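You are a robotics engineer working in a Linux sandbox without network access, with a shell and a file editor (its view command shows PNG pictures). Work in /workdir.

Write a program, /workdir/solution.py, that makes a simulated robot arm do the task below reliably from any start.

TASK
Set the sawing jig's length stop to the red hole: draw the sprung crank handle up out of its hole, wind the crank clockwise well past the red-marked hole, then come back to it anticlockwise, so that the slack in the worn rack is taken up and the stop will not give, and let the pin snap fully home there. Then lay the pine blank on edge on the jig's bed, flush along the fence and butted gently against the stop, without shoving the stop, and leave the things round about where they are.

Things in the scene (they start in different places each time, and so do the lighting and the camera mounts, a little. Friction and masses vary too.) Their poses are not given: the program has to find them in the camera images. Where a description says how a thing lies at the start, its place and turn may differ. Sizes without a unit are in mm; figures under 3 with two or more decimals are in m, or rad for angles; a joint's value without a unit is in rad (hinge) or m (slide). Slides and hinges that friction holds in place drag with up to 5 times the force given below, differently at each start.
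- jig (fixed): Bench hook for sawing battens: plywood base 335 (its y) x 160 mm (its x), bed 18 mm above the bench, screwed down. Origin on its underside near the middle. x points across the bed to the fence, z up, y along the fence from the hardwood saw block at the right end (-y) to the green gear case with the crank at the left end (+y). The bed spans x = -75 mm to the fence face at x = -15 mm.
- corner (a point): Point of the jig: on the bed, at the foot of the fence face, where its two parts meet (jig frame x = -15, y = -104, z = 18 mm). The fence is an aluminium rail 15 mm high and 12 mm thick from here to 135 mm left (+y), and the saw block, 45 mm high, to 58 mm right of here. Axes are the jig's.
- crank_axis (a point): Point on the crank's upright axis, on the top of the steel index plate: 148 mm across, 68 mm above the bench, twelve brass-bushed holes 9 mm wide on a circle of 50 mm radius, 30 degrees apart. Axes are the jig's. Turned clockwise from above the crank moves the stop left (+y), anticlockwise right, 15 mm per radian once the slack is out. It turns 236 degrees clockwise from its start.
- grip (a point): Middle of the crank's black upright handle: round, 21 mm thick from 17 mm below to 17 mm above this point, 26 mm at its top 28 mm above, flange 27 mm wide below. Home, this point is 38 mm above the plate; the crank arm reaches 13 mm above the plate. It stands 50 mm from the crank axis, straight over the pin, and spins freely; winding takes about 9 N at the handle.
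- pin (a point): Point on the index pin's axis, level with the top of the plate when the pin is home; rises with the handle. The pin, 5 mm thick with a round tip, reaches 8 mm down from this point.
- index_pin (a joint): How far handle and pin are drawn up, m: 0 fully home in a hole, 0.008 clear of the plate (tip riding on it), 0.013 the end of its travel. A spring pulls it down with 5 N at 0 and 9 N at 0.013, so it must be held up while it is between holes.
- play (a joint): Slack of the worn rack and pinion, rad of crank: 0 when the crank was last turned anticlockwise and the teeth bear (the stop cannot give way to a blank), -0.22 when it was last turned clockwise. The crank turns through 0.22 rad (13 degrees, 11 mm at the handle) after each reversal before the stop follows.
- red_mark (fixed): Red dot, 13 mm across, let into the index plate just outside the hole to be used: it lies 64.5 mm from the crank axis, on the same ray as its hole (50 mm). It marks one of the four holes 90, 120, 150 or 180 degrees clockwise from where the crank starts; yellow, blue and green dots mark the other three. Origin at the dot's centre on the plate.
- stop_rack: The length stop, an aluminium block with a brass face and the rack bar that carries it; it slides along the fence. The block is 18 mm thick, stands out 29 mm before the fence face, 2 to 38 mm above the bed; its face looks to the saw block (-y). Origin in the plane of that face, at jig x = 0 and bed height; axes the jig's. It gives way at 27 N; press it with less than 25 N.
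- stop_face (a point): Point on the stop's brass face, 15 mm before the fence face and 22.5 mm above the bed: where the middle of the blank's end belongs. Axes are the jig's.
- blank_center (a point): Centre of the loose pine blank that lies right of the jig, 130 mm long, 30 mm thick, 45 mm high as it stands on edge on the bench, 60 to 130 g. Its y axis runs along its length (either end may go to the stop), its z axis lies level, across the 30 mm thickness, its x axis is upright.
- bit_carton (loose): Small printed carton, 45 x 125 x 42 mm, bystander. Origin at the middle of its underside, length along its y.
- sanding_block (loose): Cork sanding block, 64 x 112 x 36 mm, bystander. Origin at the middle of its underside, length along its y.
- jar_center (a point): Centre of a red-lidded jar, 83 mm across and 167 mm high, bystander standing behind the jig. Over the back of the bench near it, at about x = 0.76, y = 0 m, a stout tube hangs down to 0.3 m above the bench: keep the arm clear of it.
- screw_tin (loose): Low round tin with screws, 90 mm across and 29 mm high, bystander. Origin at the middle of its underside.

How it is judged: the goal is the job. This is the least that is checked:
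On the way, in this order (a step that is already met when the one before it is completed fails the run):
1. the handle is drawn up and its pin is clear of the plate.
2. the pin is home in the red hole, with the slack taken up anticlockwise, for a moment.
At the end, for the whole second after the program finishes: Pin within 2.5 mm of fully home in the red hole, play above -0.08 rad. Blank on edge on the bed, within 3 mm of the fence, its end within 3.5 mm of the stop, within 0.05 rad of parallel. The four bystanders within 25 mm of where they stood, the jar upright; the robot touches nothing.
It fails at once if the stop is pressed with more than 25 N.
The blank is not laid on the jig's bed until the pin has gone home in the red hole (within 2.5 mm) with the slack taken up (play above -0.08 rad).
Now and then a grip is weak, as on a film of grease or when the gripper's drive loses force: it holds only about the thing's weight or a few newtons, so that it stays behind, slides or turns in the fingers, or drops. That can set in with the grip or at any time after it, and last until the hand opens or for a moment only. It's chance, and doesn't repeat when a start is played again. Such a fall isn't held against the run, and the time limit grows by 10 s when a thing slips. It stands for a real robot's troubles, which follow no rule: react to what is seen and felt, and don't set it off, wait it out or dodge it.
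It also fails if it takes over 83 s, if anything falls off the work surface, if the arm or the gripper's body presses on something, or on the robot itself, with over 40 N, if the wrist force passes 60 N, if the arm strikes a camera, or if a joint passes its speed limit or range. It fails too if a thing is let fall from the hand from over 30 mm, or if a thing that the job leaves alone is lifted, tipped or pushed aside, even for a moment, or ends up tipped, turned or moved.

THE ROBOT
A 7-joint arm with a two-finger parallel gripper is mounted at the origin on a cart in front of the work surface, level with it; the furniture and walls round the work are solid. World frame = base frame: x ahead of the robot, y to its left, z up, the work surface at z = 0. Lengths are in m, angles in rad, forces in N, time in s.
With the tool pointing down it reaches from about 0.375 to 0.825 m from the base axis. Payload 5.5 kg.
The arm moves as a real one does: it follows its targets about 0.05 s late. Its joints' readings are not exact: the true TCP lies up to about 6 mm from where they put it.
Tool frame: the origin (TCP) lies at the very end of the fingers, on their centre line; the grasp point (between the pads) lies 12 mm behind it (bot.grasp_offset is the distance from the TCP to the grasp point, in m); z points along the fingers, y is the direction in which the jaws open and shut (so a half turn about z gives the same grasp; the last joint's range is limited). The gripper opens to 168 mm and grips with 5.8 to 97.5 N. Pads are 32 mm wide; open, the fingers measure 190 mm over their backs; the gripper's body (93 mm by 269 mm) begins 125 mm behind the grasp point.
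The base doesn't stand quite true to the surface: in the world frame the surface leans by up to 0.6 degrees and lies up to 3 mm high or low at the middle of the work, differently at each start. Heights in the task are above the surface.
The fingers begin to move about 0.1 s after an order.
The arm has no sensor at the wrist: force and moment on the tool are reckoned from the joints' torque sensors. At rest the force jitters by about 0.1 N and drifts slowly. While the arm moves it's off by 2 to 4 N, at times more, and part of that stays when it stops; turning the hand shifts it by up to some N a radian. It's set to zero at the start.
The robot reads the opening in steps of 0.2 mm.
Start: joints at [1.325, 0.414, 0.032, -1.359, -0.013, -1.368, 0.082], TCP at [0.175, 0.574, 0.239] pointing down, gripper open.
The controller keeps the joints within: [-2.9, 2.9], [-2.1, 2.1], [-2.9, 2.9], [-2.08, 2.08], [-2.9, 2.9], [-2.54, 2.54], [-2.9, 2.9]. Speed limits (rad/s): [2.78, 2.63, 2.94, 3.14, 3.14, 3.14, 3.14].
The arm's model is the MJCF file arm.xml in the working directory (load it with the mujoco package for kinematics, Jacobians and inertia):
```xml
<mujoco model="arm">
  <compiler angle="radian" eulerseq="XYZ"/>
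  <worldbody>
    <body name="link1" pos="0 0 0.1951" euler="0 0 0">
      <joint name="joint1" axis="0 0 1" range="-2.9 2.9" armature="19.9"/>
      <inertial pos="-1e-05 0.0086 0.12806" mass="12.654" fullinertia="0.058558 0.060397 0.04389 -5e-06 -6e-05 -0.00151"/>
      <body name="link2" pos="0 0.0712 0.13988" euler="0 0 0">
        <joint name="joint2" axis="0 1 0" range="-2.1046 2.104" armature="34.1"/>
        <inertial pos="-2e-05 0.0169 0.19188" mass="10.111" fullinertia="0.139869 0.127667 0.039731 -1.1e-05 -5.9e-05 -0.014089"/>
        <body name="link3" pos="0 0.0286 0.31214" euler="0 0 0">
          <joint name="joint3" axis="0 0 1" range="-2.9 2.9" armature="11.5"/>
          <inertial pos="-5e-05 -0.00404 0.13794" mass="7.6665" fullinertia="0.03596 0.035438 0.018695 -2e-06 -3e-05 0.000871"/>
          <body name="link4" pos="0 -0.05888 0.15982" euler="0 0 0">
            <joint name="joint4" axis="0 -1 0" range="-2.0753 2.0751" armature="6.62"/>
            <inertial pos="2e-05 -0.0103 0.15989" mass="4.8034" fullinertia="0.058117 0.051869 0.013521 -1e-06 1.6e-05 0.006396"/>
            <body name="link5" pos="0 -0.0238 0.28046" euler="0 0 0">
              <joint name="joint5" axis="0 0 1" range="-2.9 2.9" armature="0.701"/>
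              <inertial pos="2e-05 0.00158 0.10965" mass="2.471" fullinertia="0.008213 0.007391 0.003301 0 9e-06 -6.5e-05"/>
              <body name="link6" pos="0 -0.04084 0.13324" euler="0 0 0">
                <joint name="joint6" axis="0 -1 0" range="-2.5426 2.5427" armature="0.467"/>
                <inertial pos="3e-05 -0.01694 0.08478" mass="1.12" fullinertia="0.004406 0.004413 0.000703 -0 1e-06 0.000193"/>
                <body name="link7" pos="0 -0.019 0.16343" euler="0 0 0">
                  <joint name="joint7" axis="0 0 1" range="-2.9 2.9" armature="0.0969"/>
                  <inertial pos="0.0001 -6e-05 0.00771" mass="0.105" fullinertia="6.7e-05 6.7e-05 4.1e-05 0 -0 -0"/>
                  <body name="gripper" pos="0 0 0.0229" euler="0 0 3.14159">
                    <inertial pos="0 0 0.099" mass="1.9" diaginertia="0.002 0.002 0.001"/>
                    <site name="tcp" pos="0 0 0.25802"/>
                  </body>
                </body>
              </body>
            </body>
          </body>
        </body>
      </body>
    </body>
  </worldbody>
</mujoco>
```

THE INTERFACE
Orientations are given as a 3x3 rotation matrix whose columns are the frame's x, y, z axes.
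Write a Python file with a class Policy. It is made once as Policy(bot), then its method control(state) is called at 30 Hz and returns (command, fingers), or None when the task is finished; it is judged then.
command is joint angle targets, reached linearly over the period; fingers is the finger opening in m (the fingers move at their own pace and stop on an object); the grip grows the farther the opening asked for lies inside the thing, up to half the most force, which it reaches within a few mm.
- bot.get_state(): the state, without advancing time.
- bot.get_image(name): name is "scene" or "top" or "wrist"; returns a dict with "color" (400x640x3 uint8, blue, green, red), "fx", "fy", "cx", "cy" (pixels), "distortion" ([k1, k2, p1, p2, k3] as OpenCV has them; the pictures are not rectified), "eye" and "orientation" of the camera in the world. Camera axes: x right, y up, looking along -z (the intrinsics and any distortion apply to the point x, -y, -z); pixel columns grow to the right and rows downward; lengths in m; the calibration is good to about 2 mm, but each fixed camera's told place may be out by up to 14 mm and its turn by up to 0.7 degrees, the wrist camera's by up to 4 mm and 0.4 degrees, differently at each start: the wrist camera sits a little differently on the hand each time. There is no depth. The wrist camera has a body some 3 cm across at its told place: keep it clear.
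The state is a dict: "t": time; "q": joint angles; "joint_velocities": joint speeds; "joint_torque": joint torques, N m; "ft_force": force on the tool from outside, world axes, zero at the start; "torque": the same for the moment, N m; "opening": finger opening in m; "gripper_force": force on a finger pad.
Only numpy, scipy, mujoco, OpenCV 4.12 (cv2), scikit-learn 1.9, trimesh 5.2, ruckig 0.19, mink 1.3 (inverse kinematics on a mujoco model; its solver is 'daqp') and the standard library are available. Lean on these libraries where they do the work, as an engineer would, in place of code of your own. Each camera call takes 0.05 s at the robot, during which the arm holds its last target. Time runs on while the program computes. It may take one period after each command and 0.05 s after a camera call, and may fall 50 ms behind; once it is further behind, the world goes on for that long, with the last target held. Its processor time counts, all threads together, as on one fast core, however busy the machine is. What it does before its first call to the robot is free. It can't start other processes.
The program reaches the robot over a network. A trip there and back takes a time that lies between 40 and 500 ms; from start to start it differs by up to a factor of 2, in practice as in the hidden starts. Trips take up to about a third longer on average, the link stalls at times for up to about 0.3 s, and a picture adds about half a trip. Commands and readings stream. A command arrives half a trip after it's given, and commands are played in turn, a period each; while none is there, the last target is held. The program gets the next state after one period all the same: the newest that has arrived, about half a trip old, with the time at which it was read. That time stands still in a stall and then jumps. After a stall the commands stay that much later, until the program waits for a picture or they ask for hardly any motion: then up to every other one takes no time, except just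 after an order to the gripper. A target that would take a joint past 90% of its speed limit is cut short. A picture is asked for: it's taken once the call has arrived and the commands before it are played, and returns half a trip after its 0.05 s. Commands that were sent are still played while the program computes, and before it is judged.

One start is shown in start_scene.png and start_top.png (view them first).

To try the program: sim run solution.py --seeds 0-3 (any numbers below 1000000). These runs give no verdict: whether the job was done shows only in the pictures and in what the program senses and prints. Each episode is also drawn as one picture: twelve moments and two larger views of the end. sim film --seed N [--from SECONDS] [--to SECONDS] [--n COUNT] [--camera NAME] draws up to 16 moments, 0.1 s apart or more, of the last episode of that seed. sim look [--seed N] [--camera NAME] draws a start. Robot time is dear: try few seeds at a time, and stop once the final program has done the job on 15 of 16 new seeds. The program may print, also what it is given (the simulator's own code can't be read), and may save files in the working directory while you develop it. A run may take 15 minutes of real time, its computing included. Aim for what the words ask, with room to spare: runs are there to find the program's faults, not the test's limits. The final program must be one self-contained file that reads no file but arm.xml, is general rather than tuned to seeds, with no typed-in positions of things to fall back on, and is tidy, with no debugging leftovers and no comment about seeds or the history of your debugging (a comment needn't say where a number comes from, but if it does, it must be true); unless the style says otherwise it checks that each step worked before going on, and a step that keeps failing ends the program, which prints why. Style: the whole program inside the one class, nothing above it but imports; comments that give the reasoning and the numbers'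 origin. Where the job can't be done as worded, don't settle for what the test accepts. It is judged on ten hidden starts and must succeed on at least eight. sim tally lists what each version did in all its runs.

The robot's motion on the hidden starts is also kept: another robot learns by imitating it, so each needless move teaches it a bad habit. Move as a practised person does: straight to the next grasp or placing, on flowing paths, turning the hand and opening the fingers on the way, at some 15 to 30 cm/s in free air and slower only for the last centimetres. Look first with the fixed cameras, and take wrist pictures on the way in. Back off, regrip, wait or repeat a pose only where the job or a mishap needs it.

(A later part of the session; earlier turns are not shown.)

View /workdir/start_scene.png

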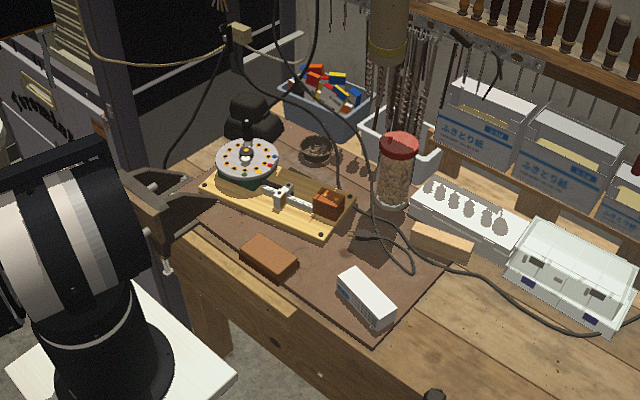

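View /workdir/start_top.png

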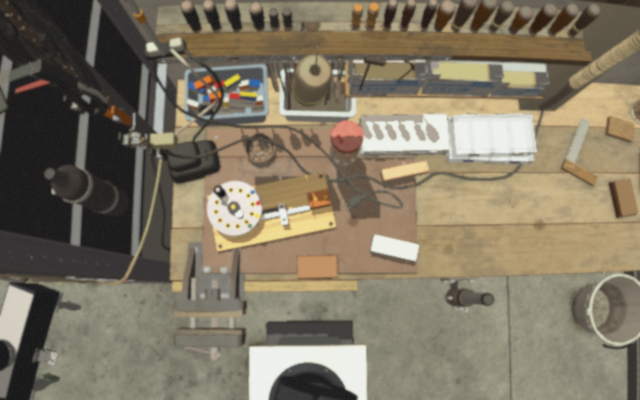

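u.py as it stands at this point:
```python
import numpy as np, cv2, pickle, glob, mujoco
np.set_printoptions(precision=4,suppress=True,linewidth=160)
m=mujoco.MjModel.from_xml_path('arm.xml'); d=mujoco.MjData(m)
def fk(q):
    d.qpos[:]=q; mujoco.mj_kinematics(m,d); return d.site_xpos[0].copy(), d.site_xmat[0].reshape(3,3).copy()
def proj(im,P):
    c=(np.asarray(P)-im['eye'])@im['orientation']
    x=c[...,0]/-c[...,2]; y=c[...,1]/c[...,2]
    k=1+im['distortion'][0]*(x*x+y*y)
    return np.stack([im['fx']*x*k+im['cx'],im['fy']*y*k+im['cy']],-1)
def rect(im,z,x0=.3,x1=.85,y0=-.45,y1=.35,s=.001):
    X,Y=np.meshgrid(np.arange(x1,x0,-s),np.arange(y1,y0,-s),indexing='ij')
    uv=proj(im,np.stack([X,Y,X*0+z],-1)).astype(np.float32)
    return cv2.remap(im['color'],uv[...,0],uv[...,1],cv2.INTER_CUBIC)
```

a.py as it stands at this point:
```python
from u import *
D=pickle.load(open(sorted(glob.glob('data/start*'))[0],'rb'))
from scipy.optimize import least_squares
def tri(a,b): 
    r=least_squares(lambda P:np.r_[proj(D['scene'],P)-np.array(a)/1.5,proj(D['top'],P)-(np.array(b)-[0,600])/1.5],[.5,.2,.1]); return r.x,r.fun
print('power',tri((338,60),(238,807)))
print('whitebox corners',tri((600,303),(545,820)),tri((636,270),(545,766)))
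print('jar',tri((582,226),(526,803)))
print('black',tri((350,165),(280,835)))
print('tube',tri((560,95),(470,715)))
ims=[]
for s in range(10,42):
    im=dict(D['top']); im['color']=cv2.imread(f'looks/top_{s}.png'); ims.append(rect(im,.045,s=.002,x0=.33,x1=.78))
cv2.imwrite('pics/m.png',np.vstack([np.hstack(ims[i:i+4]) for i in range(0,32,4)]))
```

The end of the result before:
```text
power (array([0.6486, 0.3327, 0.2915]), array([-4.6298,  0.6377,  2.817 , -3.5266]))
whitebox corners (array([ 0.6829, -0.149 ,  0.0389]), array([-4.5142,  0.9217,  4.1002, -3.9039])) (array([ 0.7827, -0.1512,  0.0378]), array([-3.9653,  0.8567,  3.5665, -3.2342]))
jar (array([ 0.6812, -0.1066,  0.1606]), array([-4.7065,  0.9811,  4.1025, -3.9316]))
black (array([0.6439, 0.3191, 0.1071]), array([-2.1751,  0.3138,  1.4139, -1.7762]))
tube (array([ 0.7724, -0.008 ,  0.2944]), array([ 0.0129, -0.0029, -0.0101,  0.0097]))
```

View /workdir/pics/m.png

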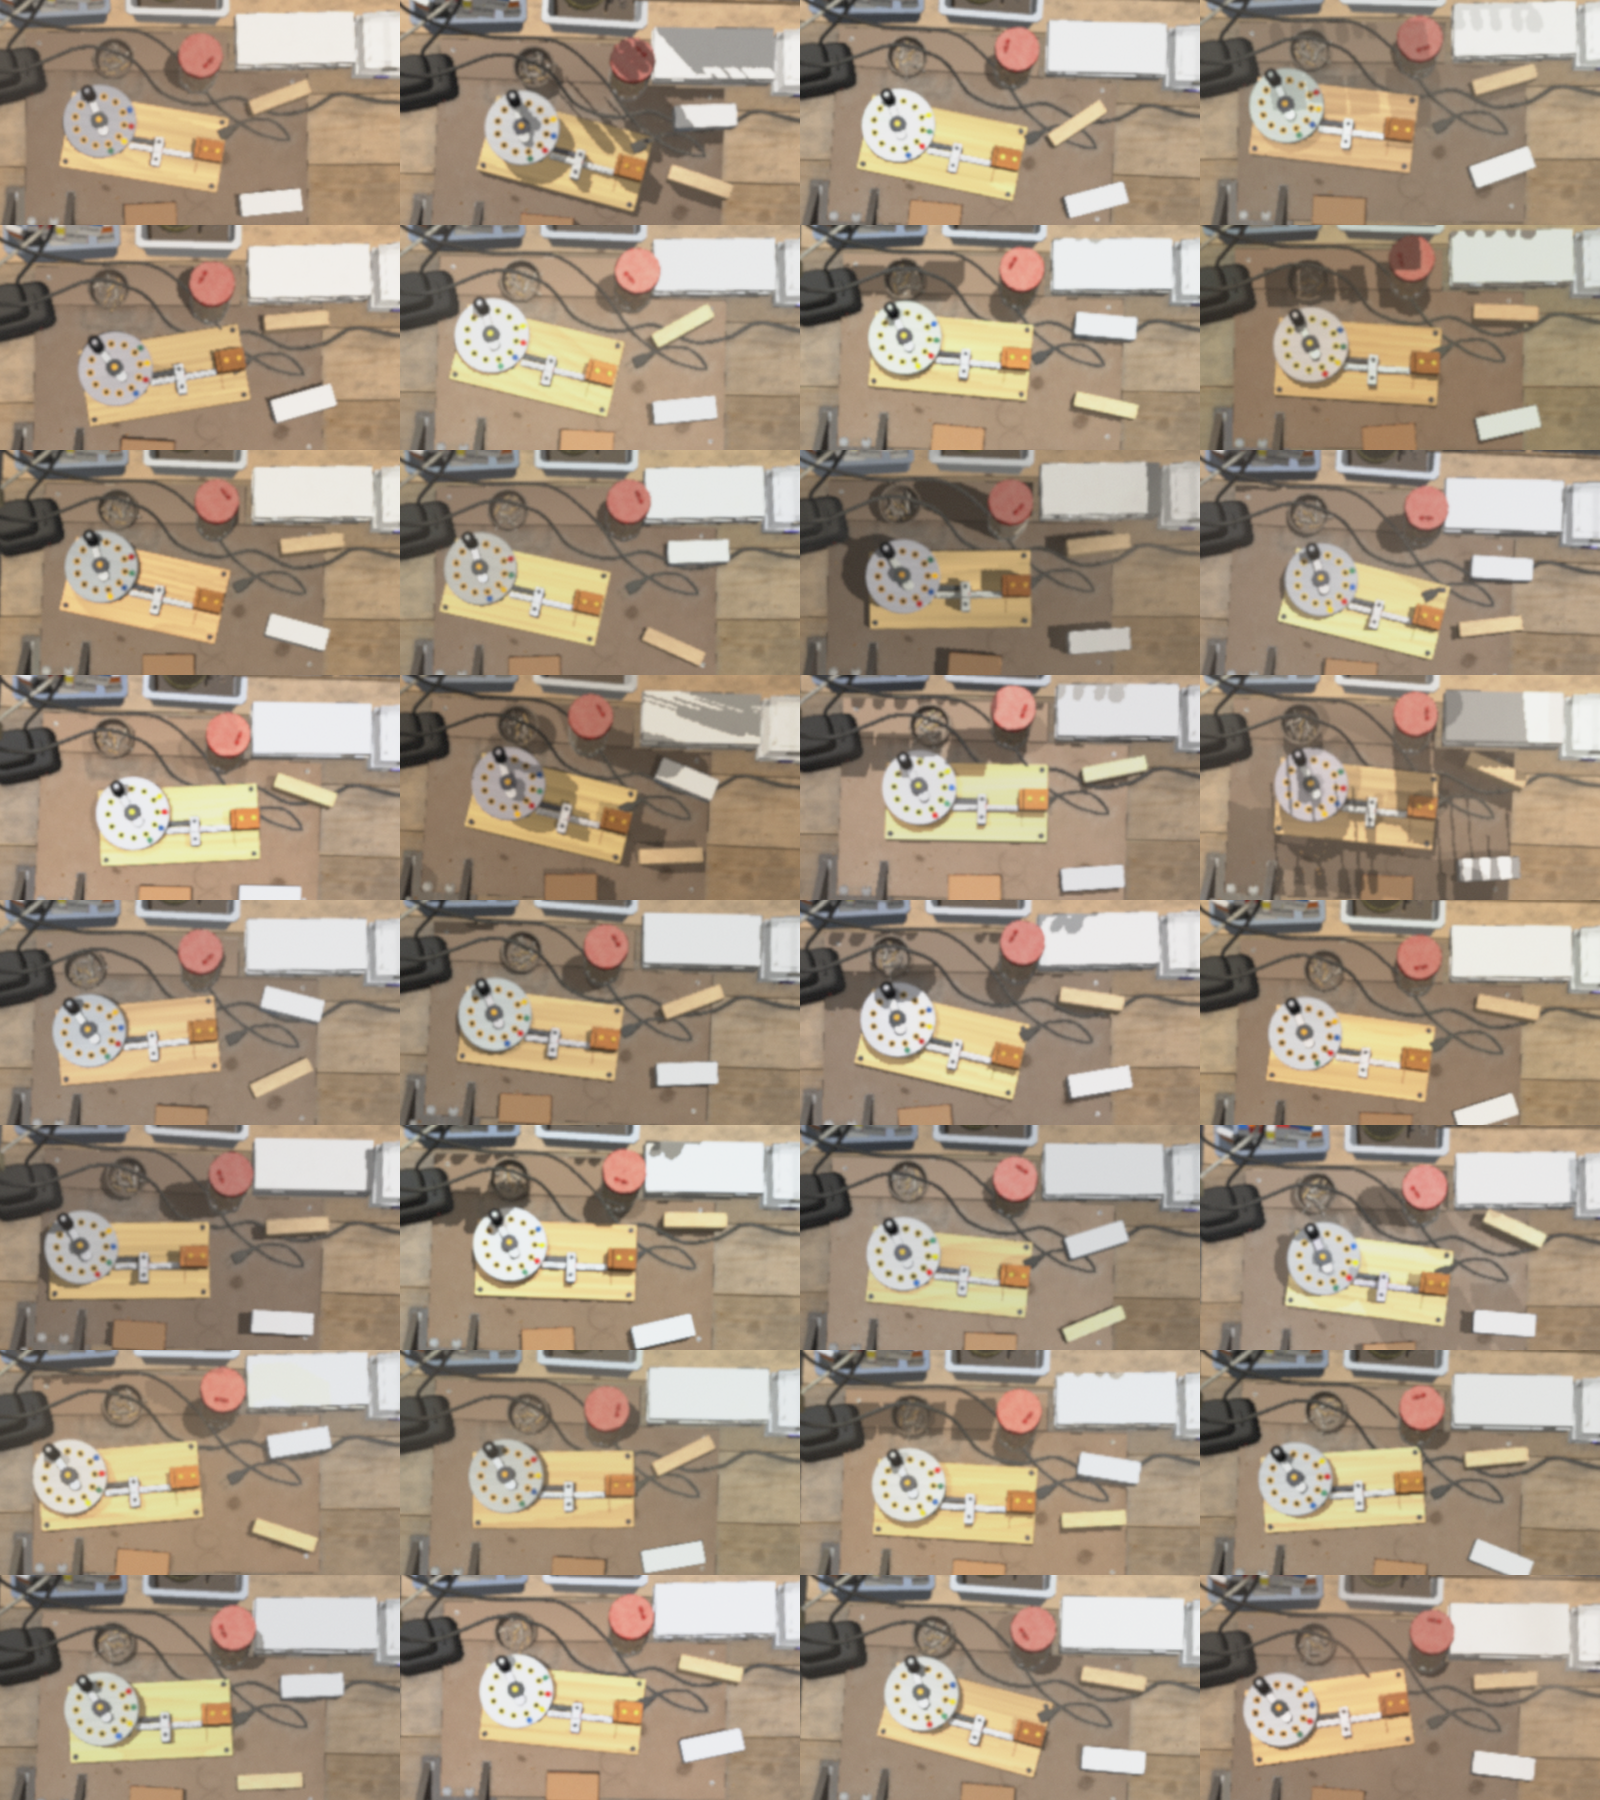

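```bash
cd /workdir; cat > a.py <<'E'
from u import *
import time
D=pickle.load(open(sorted(glob.glob('data/start*'))[0],'rb'))
def plan(im,z,xs,ys):
    X,Y=np.meshgrid(xs,ys,indexing='ij')
    uv=proj(im,np.stack([X,Y,X*0+z],-1)).astype(np.float32)
    return np.log(cv2.remap(im['color'],uv[...,0],uv[...,1],cv2.INTER_LINEAR).astype(np.float32)+8)
G=lambda a,s:cv2.GaussianBlur(a,(0,0),s)
def plate(im):
    s=.002; xs=np.arange(.3,.8,s); ys=np.arange(-.2,.4,s)
    L=plan(im,.068,xs,ys); b=L[...,0]
    blob=np.clip(G(b,4)-G(b,1.5),-.15,.15)
    g=np.arange(-30,31)*s; X,Y=np.meshgrid(g,g,indexing='ij')
    k=np.exp(-.5*((np.hypot(X,Y)-.05)/.003)**2)*np.exp(12j*np.arctan2(Y,X)); k/=abs(k).sum()
    r=cv2.filter2D(blob,-1,k.real)+1j*cv2.filter2D(blob,-1,k.imag)
    a=abs(r); i,j=np.unravel_index(a.argmax(),a.shape); sc=a[i,j]; a[max(i-25,0):i+25,max(j-25,0):j+25]=0
    ph=np.angle(r[i,j])/12
    an=ph+np.arange(12)*np.pi/6
    def samp(rad,an):
        return cv2.remap(G(L,1),(j+rad/s*np.sin(an)).astype(np.float32)[None],(i+rad/s*np.cos(an)).astype(np.float32)[None],cv2.INTER_LINEAR)[0]
    c=samp(.0645,an); c=c-c.mean(1,keepdims=True); c-=np.median(c,0)
    sat=np.minimum(np.linalg.norm(c,axis=1),.3)
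    run=sum(np.roll(sat,-q) for q in range(4)); f=run.argmax()
    red=(c[:,2]-c[:,1])[(f+np.arange(4))%12]
    return xs[i],ys[j],(an[f]+5*np.pi/6+np.pi)%(2*np.pi)-np.pi,sc,a.max(),np.sort(run)[-2:],red
def blank(im):
    s=.002; xs=np.arange(.28,.76,s); ys=np.arange(-.5,0,s)
    L=plan(im,.045,xs,ys)
    yel=(L[...,1]+L[...,2])/2-L[...,0]; lum=L.mean(2)
    f=(L[...,1]-L[...,0])+.25*lum
    out=[]
    ctr=(len(ys)/2,len(xs)/2)
    for a in np.radians(np.arange(-45,46,3)):
        M=cv2.getRotationMatrix2D(ctr,np.degrees(a),1)
        F=cv2.warpAffine(f,M,f.shape[::-1],borderMode=cv2.BORDER_REPLICATE)
        S=cv2.blur(F,(21,3)); E=cv2.blur(F,(3,11))
        sh=lambda A,di,dj:np.roll(A,(-di,-dj),(0,1))
        ed=[sh(S,5*u,v)-sh(S,10*u,v) for u in(-1,1) for v in(-21,0,21)]+[sh(E,0,30*u)-sh(E,0,35*u) for u in(-1,1)]
        sc=np.mean(np.clip(ed,-.2,.15),0)
        sc=np.where(cv2.blur(cv2.warpAffine(yel,M,f.shape[::-1]),(55,9))>.15,sc,0)
        sc=cv2.warpAffine(sc,M,f.shape[::-1],flags=cv2.WARP_INVERSE_MAP)
        out.append(sc)
    out=np.array(out); k,i,j=np.unravel_index(out.argmax(),out.shape); sc=out[k,i,j]; out[:,max(i-15,0):i+15,max(j-35,0):j+35]=0
    return xs[i],ys[j],np.radians(-45+3*k),sc,out.max()
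ims=[]
for s in list(range(2,42))+[999]:
    im=dict(D['top']); im['color']=cv2.imread(f'looks/top_{s}.png')
    t=time.process_time();p=plate(im);t1=time.process_time(); b=blank(im);t2=time.process_time()
    print(s,np.array(p[:5]),p[5],p[6],np.array(b),round(t1-t,2),round(t2-t1,2))
E
python a.py
```

```text
2 [ 0.538   0.104  -0.1943  0.0584  0.0406] [0.9017 1.0577] [-0.1664  0.1495  0.6004 -0.2226] [ 0.298  -0.062   0.      0.1399  0.1389] 0.04 0.11
3 [0.518  0.136  0.0356 0.0675 0.0348] [0.9057 1.1024] [-0.2279  0.11    0.6276 -0.2854] [ 0.294  -0.064   0.      0.1448  0.1329] 0.03 0.13
4 [ 0.52    0.114  -0.202   0.0675  0.0347] [0.8197 1.1172] [-0.2773 -0.0252 -0.3055  0.6523] [ 0.574  -0.25   -0.4189  0.1399  0.1212] 0.03 0.1
5 [ 0.518   0.18   -0.0931  0.0643  0.0372] [0.9129 1.0797] [-0.0188  0.4284 -0.186  -0.2597] [ 0.432  -0.236   0.2618  0.1379  0.1169] 0.02 0.07
6 [ 0.542   0.162  -0.1028  0.064   0.0345] [0.8833 1.0562] [-0.1389  0.5936  0.0022 -0.244 ] [ 0.582  -0.254   0.4189  0.1445  0.1271] 0.01 0.07
7 [ 0.558   0.21   -0.1412  0.0685  0.041 ] [0.9035 1.1174] [-0.3071  0.8238  0.0422 -0.2697] [ 0.488  -0.202   0.1571  0.1493  0.1188] 0.01 0.06
8 [0.502  0.206  0.1485 0.0661 0.0377] [0.9041 1.0748] [-0.2072  0.6876 -0.0013 -0.2416] [ 0.426  -0.234   0.3142  0.1414  0.1056] 0.02 0.06
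9 [0.518  0.162  0.1848 0.0644 0.0374] [0.7724 1.0615] [-0.1685 -0.2338  0.0287  0.6166] [ 0.588  -0.262  -0.1047  0.1403  0.128 ] 0.01 0.07
10 [ 0.536   0.148  -0.1707  0.0607  0.0412] [0.8571 1.001 ] [-0.1978  0.0886  0.5058 -0.1357] [ 0.588  -0.208  -0.3665  0.1389  0.1099] 0.01 0.06
11 [ 0.522   0.104  -0.2647  0.0709  0.0425] [0.9017 1.0567] [-0.2216  0.579  -0.2152  0.1355] [ 0.42   -0.25    0.3665  0.1328  0.1143] 0.01 0.06
12 [ 0.528   0.15   -0.2108  0.063   0.0356] [0.7434 1.042 ] [-0.2017  0.5586 -0.1993  0.0052] [ 0.534  -0.202  -0.576   0.1487  0.1195] 0.01 0.06
13 [ 0.566   0.174  -0.1183  0.0665  0.0332] [0.9056 1.0579] [-0.2222 -0.1355  0.1458  0.5261] [ 0.624  -0.258  -0.2618  0.1413  0.1382] 0.02 0.06
14 [0.492  0.118  0.1629 0.0664 0.0369] [0.9007 1.062 ] [-0.2416  0.6268  0.1313 -0.2257] [ 0.592  -0.242  -0.1047  0.139   0.0996] 0.01 0.06
15 [ 0.556   0.164  -0.2418  0.0622  0.037 ] [0.862  1.0341] [-0.2421 -0.1426  0.5106 -0.0006] [ 0.58   -0.214  -0.5236  0.1287  0.1201] 0.01 0.06
16 [ 0.552   0.138  -0.0959  0.0647  0.0382] [0.7597 1.056 ] [ 0.0091  0.5466 -0.2176 -0.2036] [ 0.296  -0.062   0.      0.137   0.1314] 0.01 0.06
17 [ 0.538   0.126  -0.0689  0.0645  0.0348] [0.7436 1.0075] [ 0.5879  0.06   -0.1994 -0.1431] [ 0.606  -0.262   0.0524  0.1462  0.1385] 0.01 0.06
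18 [ 0.544   0.146  -0.2198  0.0648  0.0378] [0.7017 0.9981] [ 0.1355 -0.122  -0.2324  0.5905] [ 0.29   -0.066   0.      0.1395  0.1348] 0.01 0.06
19 [ 0.54    0.186  -0.2196  0.0627  0.0391] [0.7306 0.9906] [-0.1365  0.1408 -0.1817  0.4379] [ 0.388  -0.198   0.4189  0.1485  0.112 ] 0.01 0.06
20 [0.524  0.142  0.0135 0.0667 0.0359] [0.8818 1.0427] [ 0.5417 -0.1613  0.1893 -0.2302] [ 0.592  -0.246  -0.1047  0.1282  0.1232] 0.02 0.07
21 [ 0.52    0.106  -0.2556  0.059   0.0413] [0.9006 1.0658] [ 0.086   0.5777 -0.1761 -0.2277] [ 0.43   -0.23   -0.1047  0.1421  0.1071] 0.01 0.06
22 [0.502  0.084  0.0458 0.0608 0.0439] [0.9003 1.0761] [-0.2454 -0.196   0.6035  0.0128] [ 0.552  -0.26    0.3665  0.1373  0.1065] 0.01 0.06
23 [ 0.56    0.13   -0.2433  0.0639  0.0352] [0.7713 1.0172] [ 0.165   0.5254 -0.2409 -0.1475] [ 0.42   -0.188   0.      0.15    0.1188] 0.01 0.06
24 [ 0.554   0.11   -0.0197  0.0648  0.0413] [0.7864 1.0841] [ 0.6521 -0.2596 -0.2027 -0.0016] [ 0.298  -0.066   0.      0.1378  0.1233] 0.01 0.06
25 [ 0.558   0.126  -0.1002  0.0609  0.0355] [0.8141 0.966 ] [ 0.1071 -0.1217  0.5435 -0.2098] [ 0.59   -0.244   0.3665  0.1252  0.1206] 0.01 0.06
26 [0.516  0.17   0.0922 0.0632 0.0463] [0.9023 1.0504] [-0.2118  0.5211 -0.1655  0.1857] [ 0.424  -0.212  -0.4712  0.1452  0.1205] 0.02 0.06
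27 [ 0.55    0.158  -0.1333  0.0655  0.04  ] [0.7644 1.0627] [-0.21    0.6694 -0.2296  0.1484] [ 0.578  -0.232  -0.3665  0.1479  0.1125] 0.01 0.06
28 [ 0.54    0.152  -0.2327  0.064   0.0455] [0.8771 1.0679] [-0.28    0.5659  0.0631 -0.1475] [ 0.584  -0.232   0.1571  0.1465  0.1095] 0.01 0.06
29 [ 0.51    0.138  -0.1367  0.0698  0.0369] [0.9005 1.0311] [-0.1831  0.5999 -0.1769  0.1818] [ 0.566  -0.264   0.2094  0.1435  0.1193] 0.01 0.06
30 [0.534  0.184  0.0044 0.0648 0.0324] [0.711  1.0106] [ 0.513  -0.2064 -0.1417  0.153 ] [ 0.58   -0.242  -0.0524  0.1387  0.1374] 0.01 0.06
31 [ 0.54    0.128  -0.0457  0.0645  0.0474] [0.8934 1.0566] [-0.2428  0.5916  0.0005 -0.1774] [ 0.592  -0.24    0.      0.1477  0.114 ] 0.01 0.06
32 [ 0.52    0.142  -0.1031  0.0688  0.0344] [0.9036 1.1097] [-0.2426  0.6813  0.0139 -0.2964] [ 0.382  -0.236  -0.4189  0.1305  0.1113] 0.02 0.07
33 [ 0.51    0.1    -0.1376  0.0633  0.0331] [0.9008 1.0453] [-0.2053  0.5848  0.0092 -0.2268] [ 0.576  -0.278   0.4189  0.1421  0.1061] 0.01 0.06
34 [0.526  0.208  0.0792 0.0624 0.0326] [0.7367 1.004 ] [-0.021  -0.1771  0.5941 -0.1387] [ 0.412  -0.222   0.3142  0.1481  0.1304] 0.02 0.07
35 [0.526  0.136  0.0103 0.06   0.0348] [0.8416 0.9726] [-0.1869 -0.1128  0.1044  0.5272] [ 0.57   -0.216  -0.4712  0.1499  0.1102] 0.02 0.07
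36 [ 0.51    0.13   -0.0664  0.0634  0.0415] [0.7118 1.0082] [ 0.0284 -0.1572 -0.182   0.5342] [ 0.444  -0.238  -0.0524  0.1451  0.1096] 0.02 0.07
37 [0.52   0.158  0.0648 0.0661 0.0399] [0.8065 1.105 ] [-0.2502 -0.2894  0.682   0.0617] [ 0.568  -0.24   -0.1047  0.1483  0.1129] 0.02 0.07
38 [0.51   0.146  0.0482 0.0633 0.0381] [0.7682 1.0654] [-0.232   0.0789 -0.2311  0.6089] [ 0.368  -0.19   -0.0524  0.1466  0.0851] 0.02 0.07
39 [ 0.546   0.116  -0.1004  0.0637  0.0378] [0.9073 1.067 ] [-0.2081  0.0289  0.6149 -0.2362] [ 0.596  -0.27    0.2094  0.1453  0.1386] 0.02 0.07
40 [ 0.54    0.106  -0.2595  0.0625  0.037 ] [0.7915 1.0891] [ 0.5579 -0.2635  0.0478 -0.1651] [ 0.574  -0.276   0.1571  0.1472  0.1049] 0.02 0.07
41 [0.51   0.186  0.1352 0.0689 0.0361] [0.8149 0.9458] [-0.1873  0.5376 -0.0989  0.124 ] [ 0.57   -0.26   -0.0524  0.1337  0.0912] 0.01 0.07
999 [0.51   0.206  0.1846 0.0686 0.037 ] [0.8847 1.0322] [-0.2115  0.0201  0.6493 -0.173 ] [ 0.608  -0.246  -0.2094  0.1363  0.1264] 0.02 0.07
```

```bash
cd /workdir; cat > base.py <<'E'
import cv2, mink, mujoco, numpy as np, ruckig, pickle
from scipy.spatial.transform import Rotation
class Base:
    DT=1/30
    def __init__(self,bot):
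        self.bot=bot
        self.model=mujoco.MjModel.from_xml_path('arm.xml'); self.data=mujoco.MjData(self.model)
        self.arm=mink.Configuration(self.model)
        self.reach=mink.FrameTask('tcp','site',position_cost=1.,orientation_cost=.5)
        self.elbow=mink.PostureTask(self.model,cost=[0,0,.02,0,0,0,0])
        self.limits=[mink.ConfigurationLimit(self.model)]
        self.job=self.run(); self.log=[]; self.pics=[]
    def fk(self,q):
        self.data.qpos[:]=q; mujoco.mj_kinematics(self.model,self.data)
        return self.data.site_xpos[0].copy(), self.data.site_xmat[0].reshape(3,3).copy()
    def frame(self,p): return Rotation.from_euler('ZYX',[p[3],p[4],np.pi]).as_matrix()
    def send(self,p):
        self.pose=np.array(p,float)
        self.reach.set_target(mink.SE3.from_rotation_and_translation(mink.SO3.from_matrix(self.frame(p)),self.pose[:3]))
        for _ in range(2):
            self.arm.integrate_inplace(mink.solve_ik(self.arm,[self.reach,self.elbow],1.,'daqp',1e-8,limits=self.limits),1.)
        return self.arm.q.copy(), self.fingers
    def profile(self,length,speed,acc=.8):
        inp=ruckig.InputParameter(1); inp.target_position=[length]; inp.max_velocity=[speed]; inp.max_acceleration=[acc]; inp.max_jerk=[5*acc]
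        tr=ruckig.Trajectory(1); ruckig.Ruckig(1).calculate(inp,tr); return tr
    def path(self,start,legs):
        out=[];t=0;end=0;p=np.array(start)
        for goal,speed,lap in legs:
            d=np.array(goal)-p; n=max(np.linalg.norm(d[:3]),.25*np.abs(d[3:]).max(),1e-5); tr=self.profile(n,speed)
            out.append((t,tr,d/n)); end=max(end,t+tr.duration); t=max(t,t+tr.duration-lap); p=p+d
        return [start+sum(d*tr.at_time(np.clip(t-t0,0,tr.duration))[0][0] for t0,tr,d in out) for t in np.arange(1,np.ceil(end/self.DT)+1)*self.DT]
    def move(self,*legs):
        for p in self.path(self.pose,legs): yield self.send(p)
    def wait(self,t):
        for _ in range(round(t/self.DT)): yield self.send(self.pose)
    def look(self,n):
        im=self.bot.get_image(n); im['name']=n; im['pose']=self.pose.copy(); im['st']=self.bot.get_state(); self.pics.append(im); return im
    def control(self,st):
        self.st=st
        if not self.log:
            self.arm.update(st['q']); self.elbow.set_target(st['q']); p,R=self.fk(st['q'])
            self.pose=np.r_[p,np.arctan2(R[1,0],R[0,0]),0]; self.fingers=st['opening']
        r=next(self.job,None)
        self.log.append(dict(st,pose=self.pose.copy(),fingers=self.fingers,tcp=self.fk(st['q'])[0]))
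        if r is None:
            import time; pickle.dump((self.log,self.pics),open('data/run_%d.pkl'%time.time_ns(),'wb'))
        return r
E
cat > b.py <<'E'
from base import *
from u import *
class P(Base):
    def run(s): yield
b=P(None); q=np.array([1.325, 0.414, 0.032, -1.359, -0.013, -1.368, 0.082]); b.arm.update(q); b.elbow.set_target(q); b.fingers=0
S=np.array([.175,.574,.239,1.275,0])
import time
for W,lap in (((.15,.33),.6),((.145,.315),.8),((.14,.30),.9)):
  for G in((.58,.245),(.53,.12)):
    ps=b.path(S,[([*W,.24,1.275,0],.3,lap),([*G,.18,1.275,0],.3,0)])
    cl=[];b.arm.update(q);qs=[];t=time.process_time()
    for p in ps:
        R=b.frame(p); pts=[p[:3]+R@[x,y,0] for x in(-.047,.047) for y in np.linspace(-.135,.135,30)]+[p[:3]+R@[.085,y,0] for y in(-.03,0,.0)]
        cl.append(min(np.hypot(max(.325-x,0),max(.41-y,0)) for x,y,z in pts)); qs.append(b.send(p)[0])
    qs=np.array(qs); v=np.linalg.norm(np.diff(np.array(ps)[:,:3],axis=0),axis=1)*30
    print(W,lap,len(ps)/30,np.array(cl[::6]),v[::6],abs(qs).max(0),abs(np.diff(qs,axis=0)).max(0)*30,b.fk(qs[-1])[0],(time.process_time()-t)/len(ps))
E
python b.py
```

```text
(0.15, 0.33) 0.6 2.8666666666666667 [0.0072 0.008  0.0118 0.0177 0.0238 0.0522 0.0732 0.0509 0.028  0.0334 0.0449 0.0564 0.0674 0.0738 0.0749] [0.0052 0.12   0.2686 0.3    0.2984 0.2408 0.2789 0.3    0.3    0.3    0.3    0.3    0.2331 0.0741 0.    ] [1.3244 0.5078 0.032  1.9299 0.0163 1.3696 0.7954] [0.7344 0.5999 0.     0.7757 0.0199 0.1961 0.732 ] [0.58  0.245 0.18 ] 0.0005916229767441865
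(0.15, 0.33) 0.6 2.8333333333333335 [0.0072 0.008  0.0118 0.0177 0.0238 0.055  0.0877 0.0765 0.0778 0.0982 0.127  0.1557 0.1826 0.1976 0.1999] [0.0052 0.12   0.2686 0.3    0.3004 0.2692 0.2904 0.3    0.3    0.3    0.3    0.3    0.2227 0.064 ] [1.3244 0.414  0.032  1.9658 0.0131 1.3696 0.9637] [0.8177 0.6008 0.     0.7757 0.0199 0.1961 0.8165] [0.53 0.12 0.18] 0.0004971797882352939
(0.145, 0.315) 0.8 2.7333333333333334 [0.0072 0.0081 0.0124 0.0191 0.0216 0.0524 0.0694 0.0382 0.0381 0.0475 0.057  0.0663 0.073  0.0749] [0.0052 0.12   0.2686 0.3    0.3152 0.3446 0.3125 0.3    0.3    0.3    0.3    0.2692 0.1211 0.0055] [1.3244 0.5078 0.032  1.9258 0.0163 1.3696 0.7954] [0.8587 0.6011 0.     0.778  0.0195 0.1966 0.859 ] [0.58  0.245 0.18 ] 0.0004977128170731717
(0.145, 0.315) 0.8 2.7 [0.0072 0.0081 0.0124 0.0191 0.022  0.063  0.0886 0.084  0.0992 0.126  0.1529 0.179  0.1959 0.1999] [0.0052 0.12   0.2686 0.3001 0.3385 0.3908 0.3335 0.3    0.3    0.3    0.3    0.2527 0.0972 0.0011] [1.3244 0.414  0.032  1.9812 0.0131 1.3696 0.9637] [0.9587 0.6112 0.     0.778  0.0204 0.1966 0.9605] [0.53 0.12 0.18] 0.0005166075432098771
(0.14, 0.3) 0.9 2.6666666666666665 [0.0072 0.0082 0.0129 0.0203 0.0192 0.0516 0.063  0.0481 0.0476 0.055  0.0624 0.0695 0.074  0.0749] [0.0052 0.12   0.2686 0.3    0.324  0.3792 0.3215 0.3    0.3    0.3    0.3    0.2469 0.0899 0.0005] [1.3244 0.5078 0.032  1.928  0.0163 1.3696 0.7954] [0.9102 0.6028 0.     0.78   0.0193 0.1971 0.9117] [0.58  0.245 0.18 ] 0.0005028059250000022
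(0.14, 0.3) 0.9 2.6333333333333333 [0.0072 0.0082 0.0129 0.0203 0.0199 0.0658 0.0883 0.0971 0.1133 0.1382 0.1631 0.1861 0.1982 0.1999] [0.0052 0.12   0.2686 0.3019 0.3567 0.4325 0.3527 0.3013 0.3    0.3    0.2997 0.2131 0.0556] [1.3244 0.414  0.032  1.992  0.0131 1.3696 0.9637] [1.0323 0.6072 0.     0.78   0.0201 0.1971 1.0353] [0.53 0.12 0.18] 0.0004993422784810114
```

```bash
cd /workdir; python - <<'E'
a=open('a.py').read(); u=open('u.py').read()
det=a[a.index('def plan'):a.index('ims=[]')].replace("xs=np.arange(.28,.76,s); ys=np.arange(-.5,0,s)","xs=np.arange(.32,.72,s); ys=np.arange(-.42,-.06,s)")
pr=u[u.index('def proj'):u.index('def rect')]
open('probe1.py','w').write(open('base.py').read()+pr+det+'''
class Policy(Base):
    def run(s):
        top=s.look('top'); s.look('wrist'); s.look('scene')
        x,y,a=plate(top)[:3]; bx,by,ba=blank(top)[:3]; print(x,y,a,bx,by,ba)
        h=np.array([x,y])+.05*np.array([np.cos(a+np.pi/6),np.sin(a+np.pi/6)])
        s.fingers=.07
        yield from s.move(([.14,.30,.24,1.275,0],.3,.7),([*h,.175,1.275,0],.3,0))
        yield from s.wait(.1); s.look('wrist')
        R=np.array([[np.cos(a),-np.sin(a)],[np.sin(a),np.cos(a)]])
        p=np.array([x,y])+R@[-.04,-.17]
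        yield from s.move(([*p,.17,a+np.pi/2,0],.3,.2),([*p,.11,a+np.pi/2,0],.3,0))
        yield from s.wait(.1); s.look('wrist')
        yield from s.move(([bx,by-.015,.13,ba+np.pi/2,0],.3,0))
        yield from s.wait(.1); s.look('wrist')
''')
E
sim run probe1.py --seeds 0,15,25; ls data
```

```text
seed 0: ran (9.72 s, 0.07 s of it while the program computed)
  peaks (forces smoothed over 0.04 s; joint_speed as a share of its limit): {'wrist_N': 3.68, 'joint_speed': 0.43}
  printed:
    0.5700000000000003 0.12400000000000028 -0.24731872975826263 0.4400000000000001 -0.26199999999999984 0.3665191429188092
seed 15: stopped at 3.13 s: the arm or the gripper's body pressed on something with over 40 N (arm wrist1 on grease_gun_c0) (3.13 s, 0.05 s of it while the program computed)
  peaks (forces smoothed over 0.04 s; joint_speed as a share of its limit): {'wrist_N': 18.59, 'joint_speed': 0.32}
  printed:
    0.5820000000000003 0.17200000000000032 -0.22766828536987305 0.6100000000000003 -0.2079999999999998 -0.5235987755982988
seed 25: ran (9.55 s)
  peaks (forces smoothed over 0.04 s; joint_speed as a share of its limit): {'wrist_N': 6.96, 'joint_speed': 0.34}
  printed:
    0.5600000000000003 0.10600000000000026 -0.05498942360281944 0.6120000000000003 -0.26799999999999985 0.3141592653589793
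seed 0 drawn, picture: /workdir/pics/film_5_0.png
seed 15 drawn, picture: /workdir/pics/film_5_15.png
seed 25 drawn, picture: /workdir/pics/film_5_25.png
3 run
run_1799215166308326021.pkl
run_1799215166787599597.pkl
start_1799214576167739077.pkl
start_1799214578661810062.pkl
```

View /workdir/pics/film_5_15.png

```bash
cd /workdir; cat > v.py <<'E'
from u import *
o=[]
for f in sorted(glob.glob('data/run*'))[-2:]:
    log,pics=pickle.load(open(f,'rb')); o.append(np.vstack([cv2.resize(p['color'],None,fx=1.3,fy=1.3,interpolation=cv2.INTER_CUBIC) for p in pics if p['name']=='wrist']))
cv2.imwrite('pics/m.png',np.hstack(o))
E
python v.py
```

View /workdir/pics/m.png

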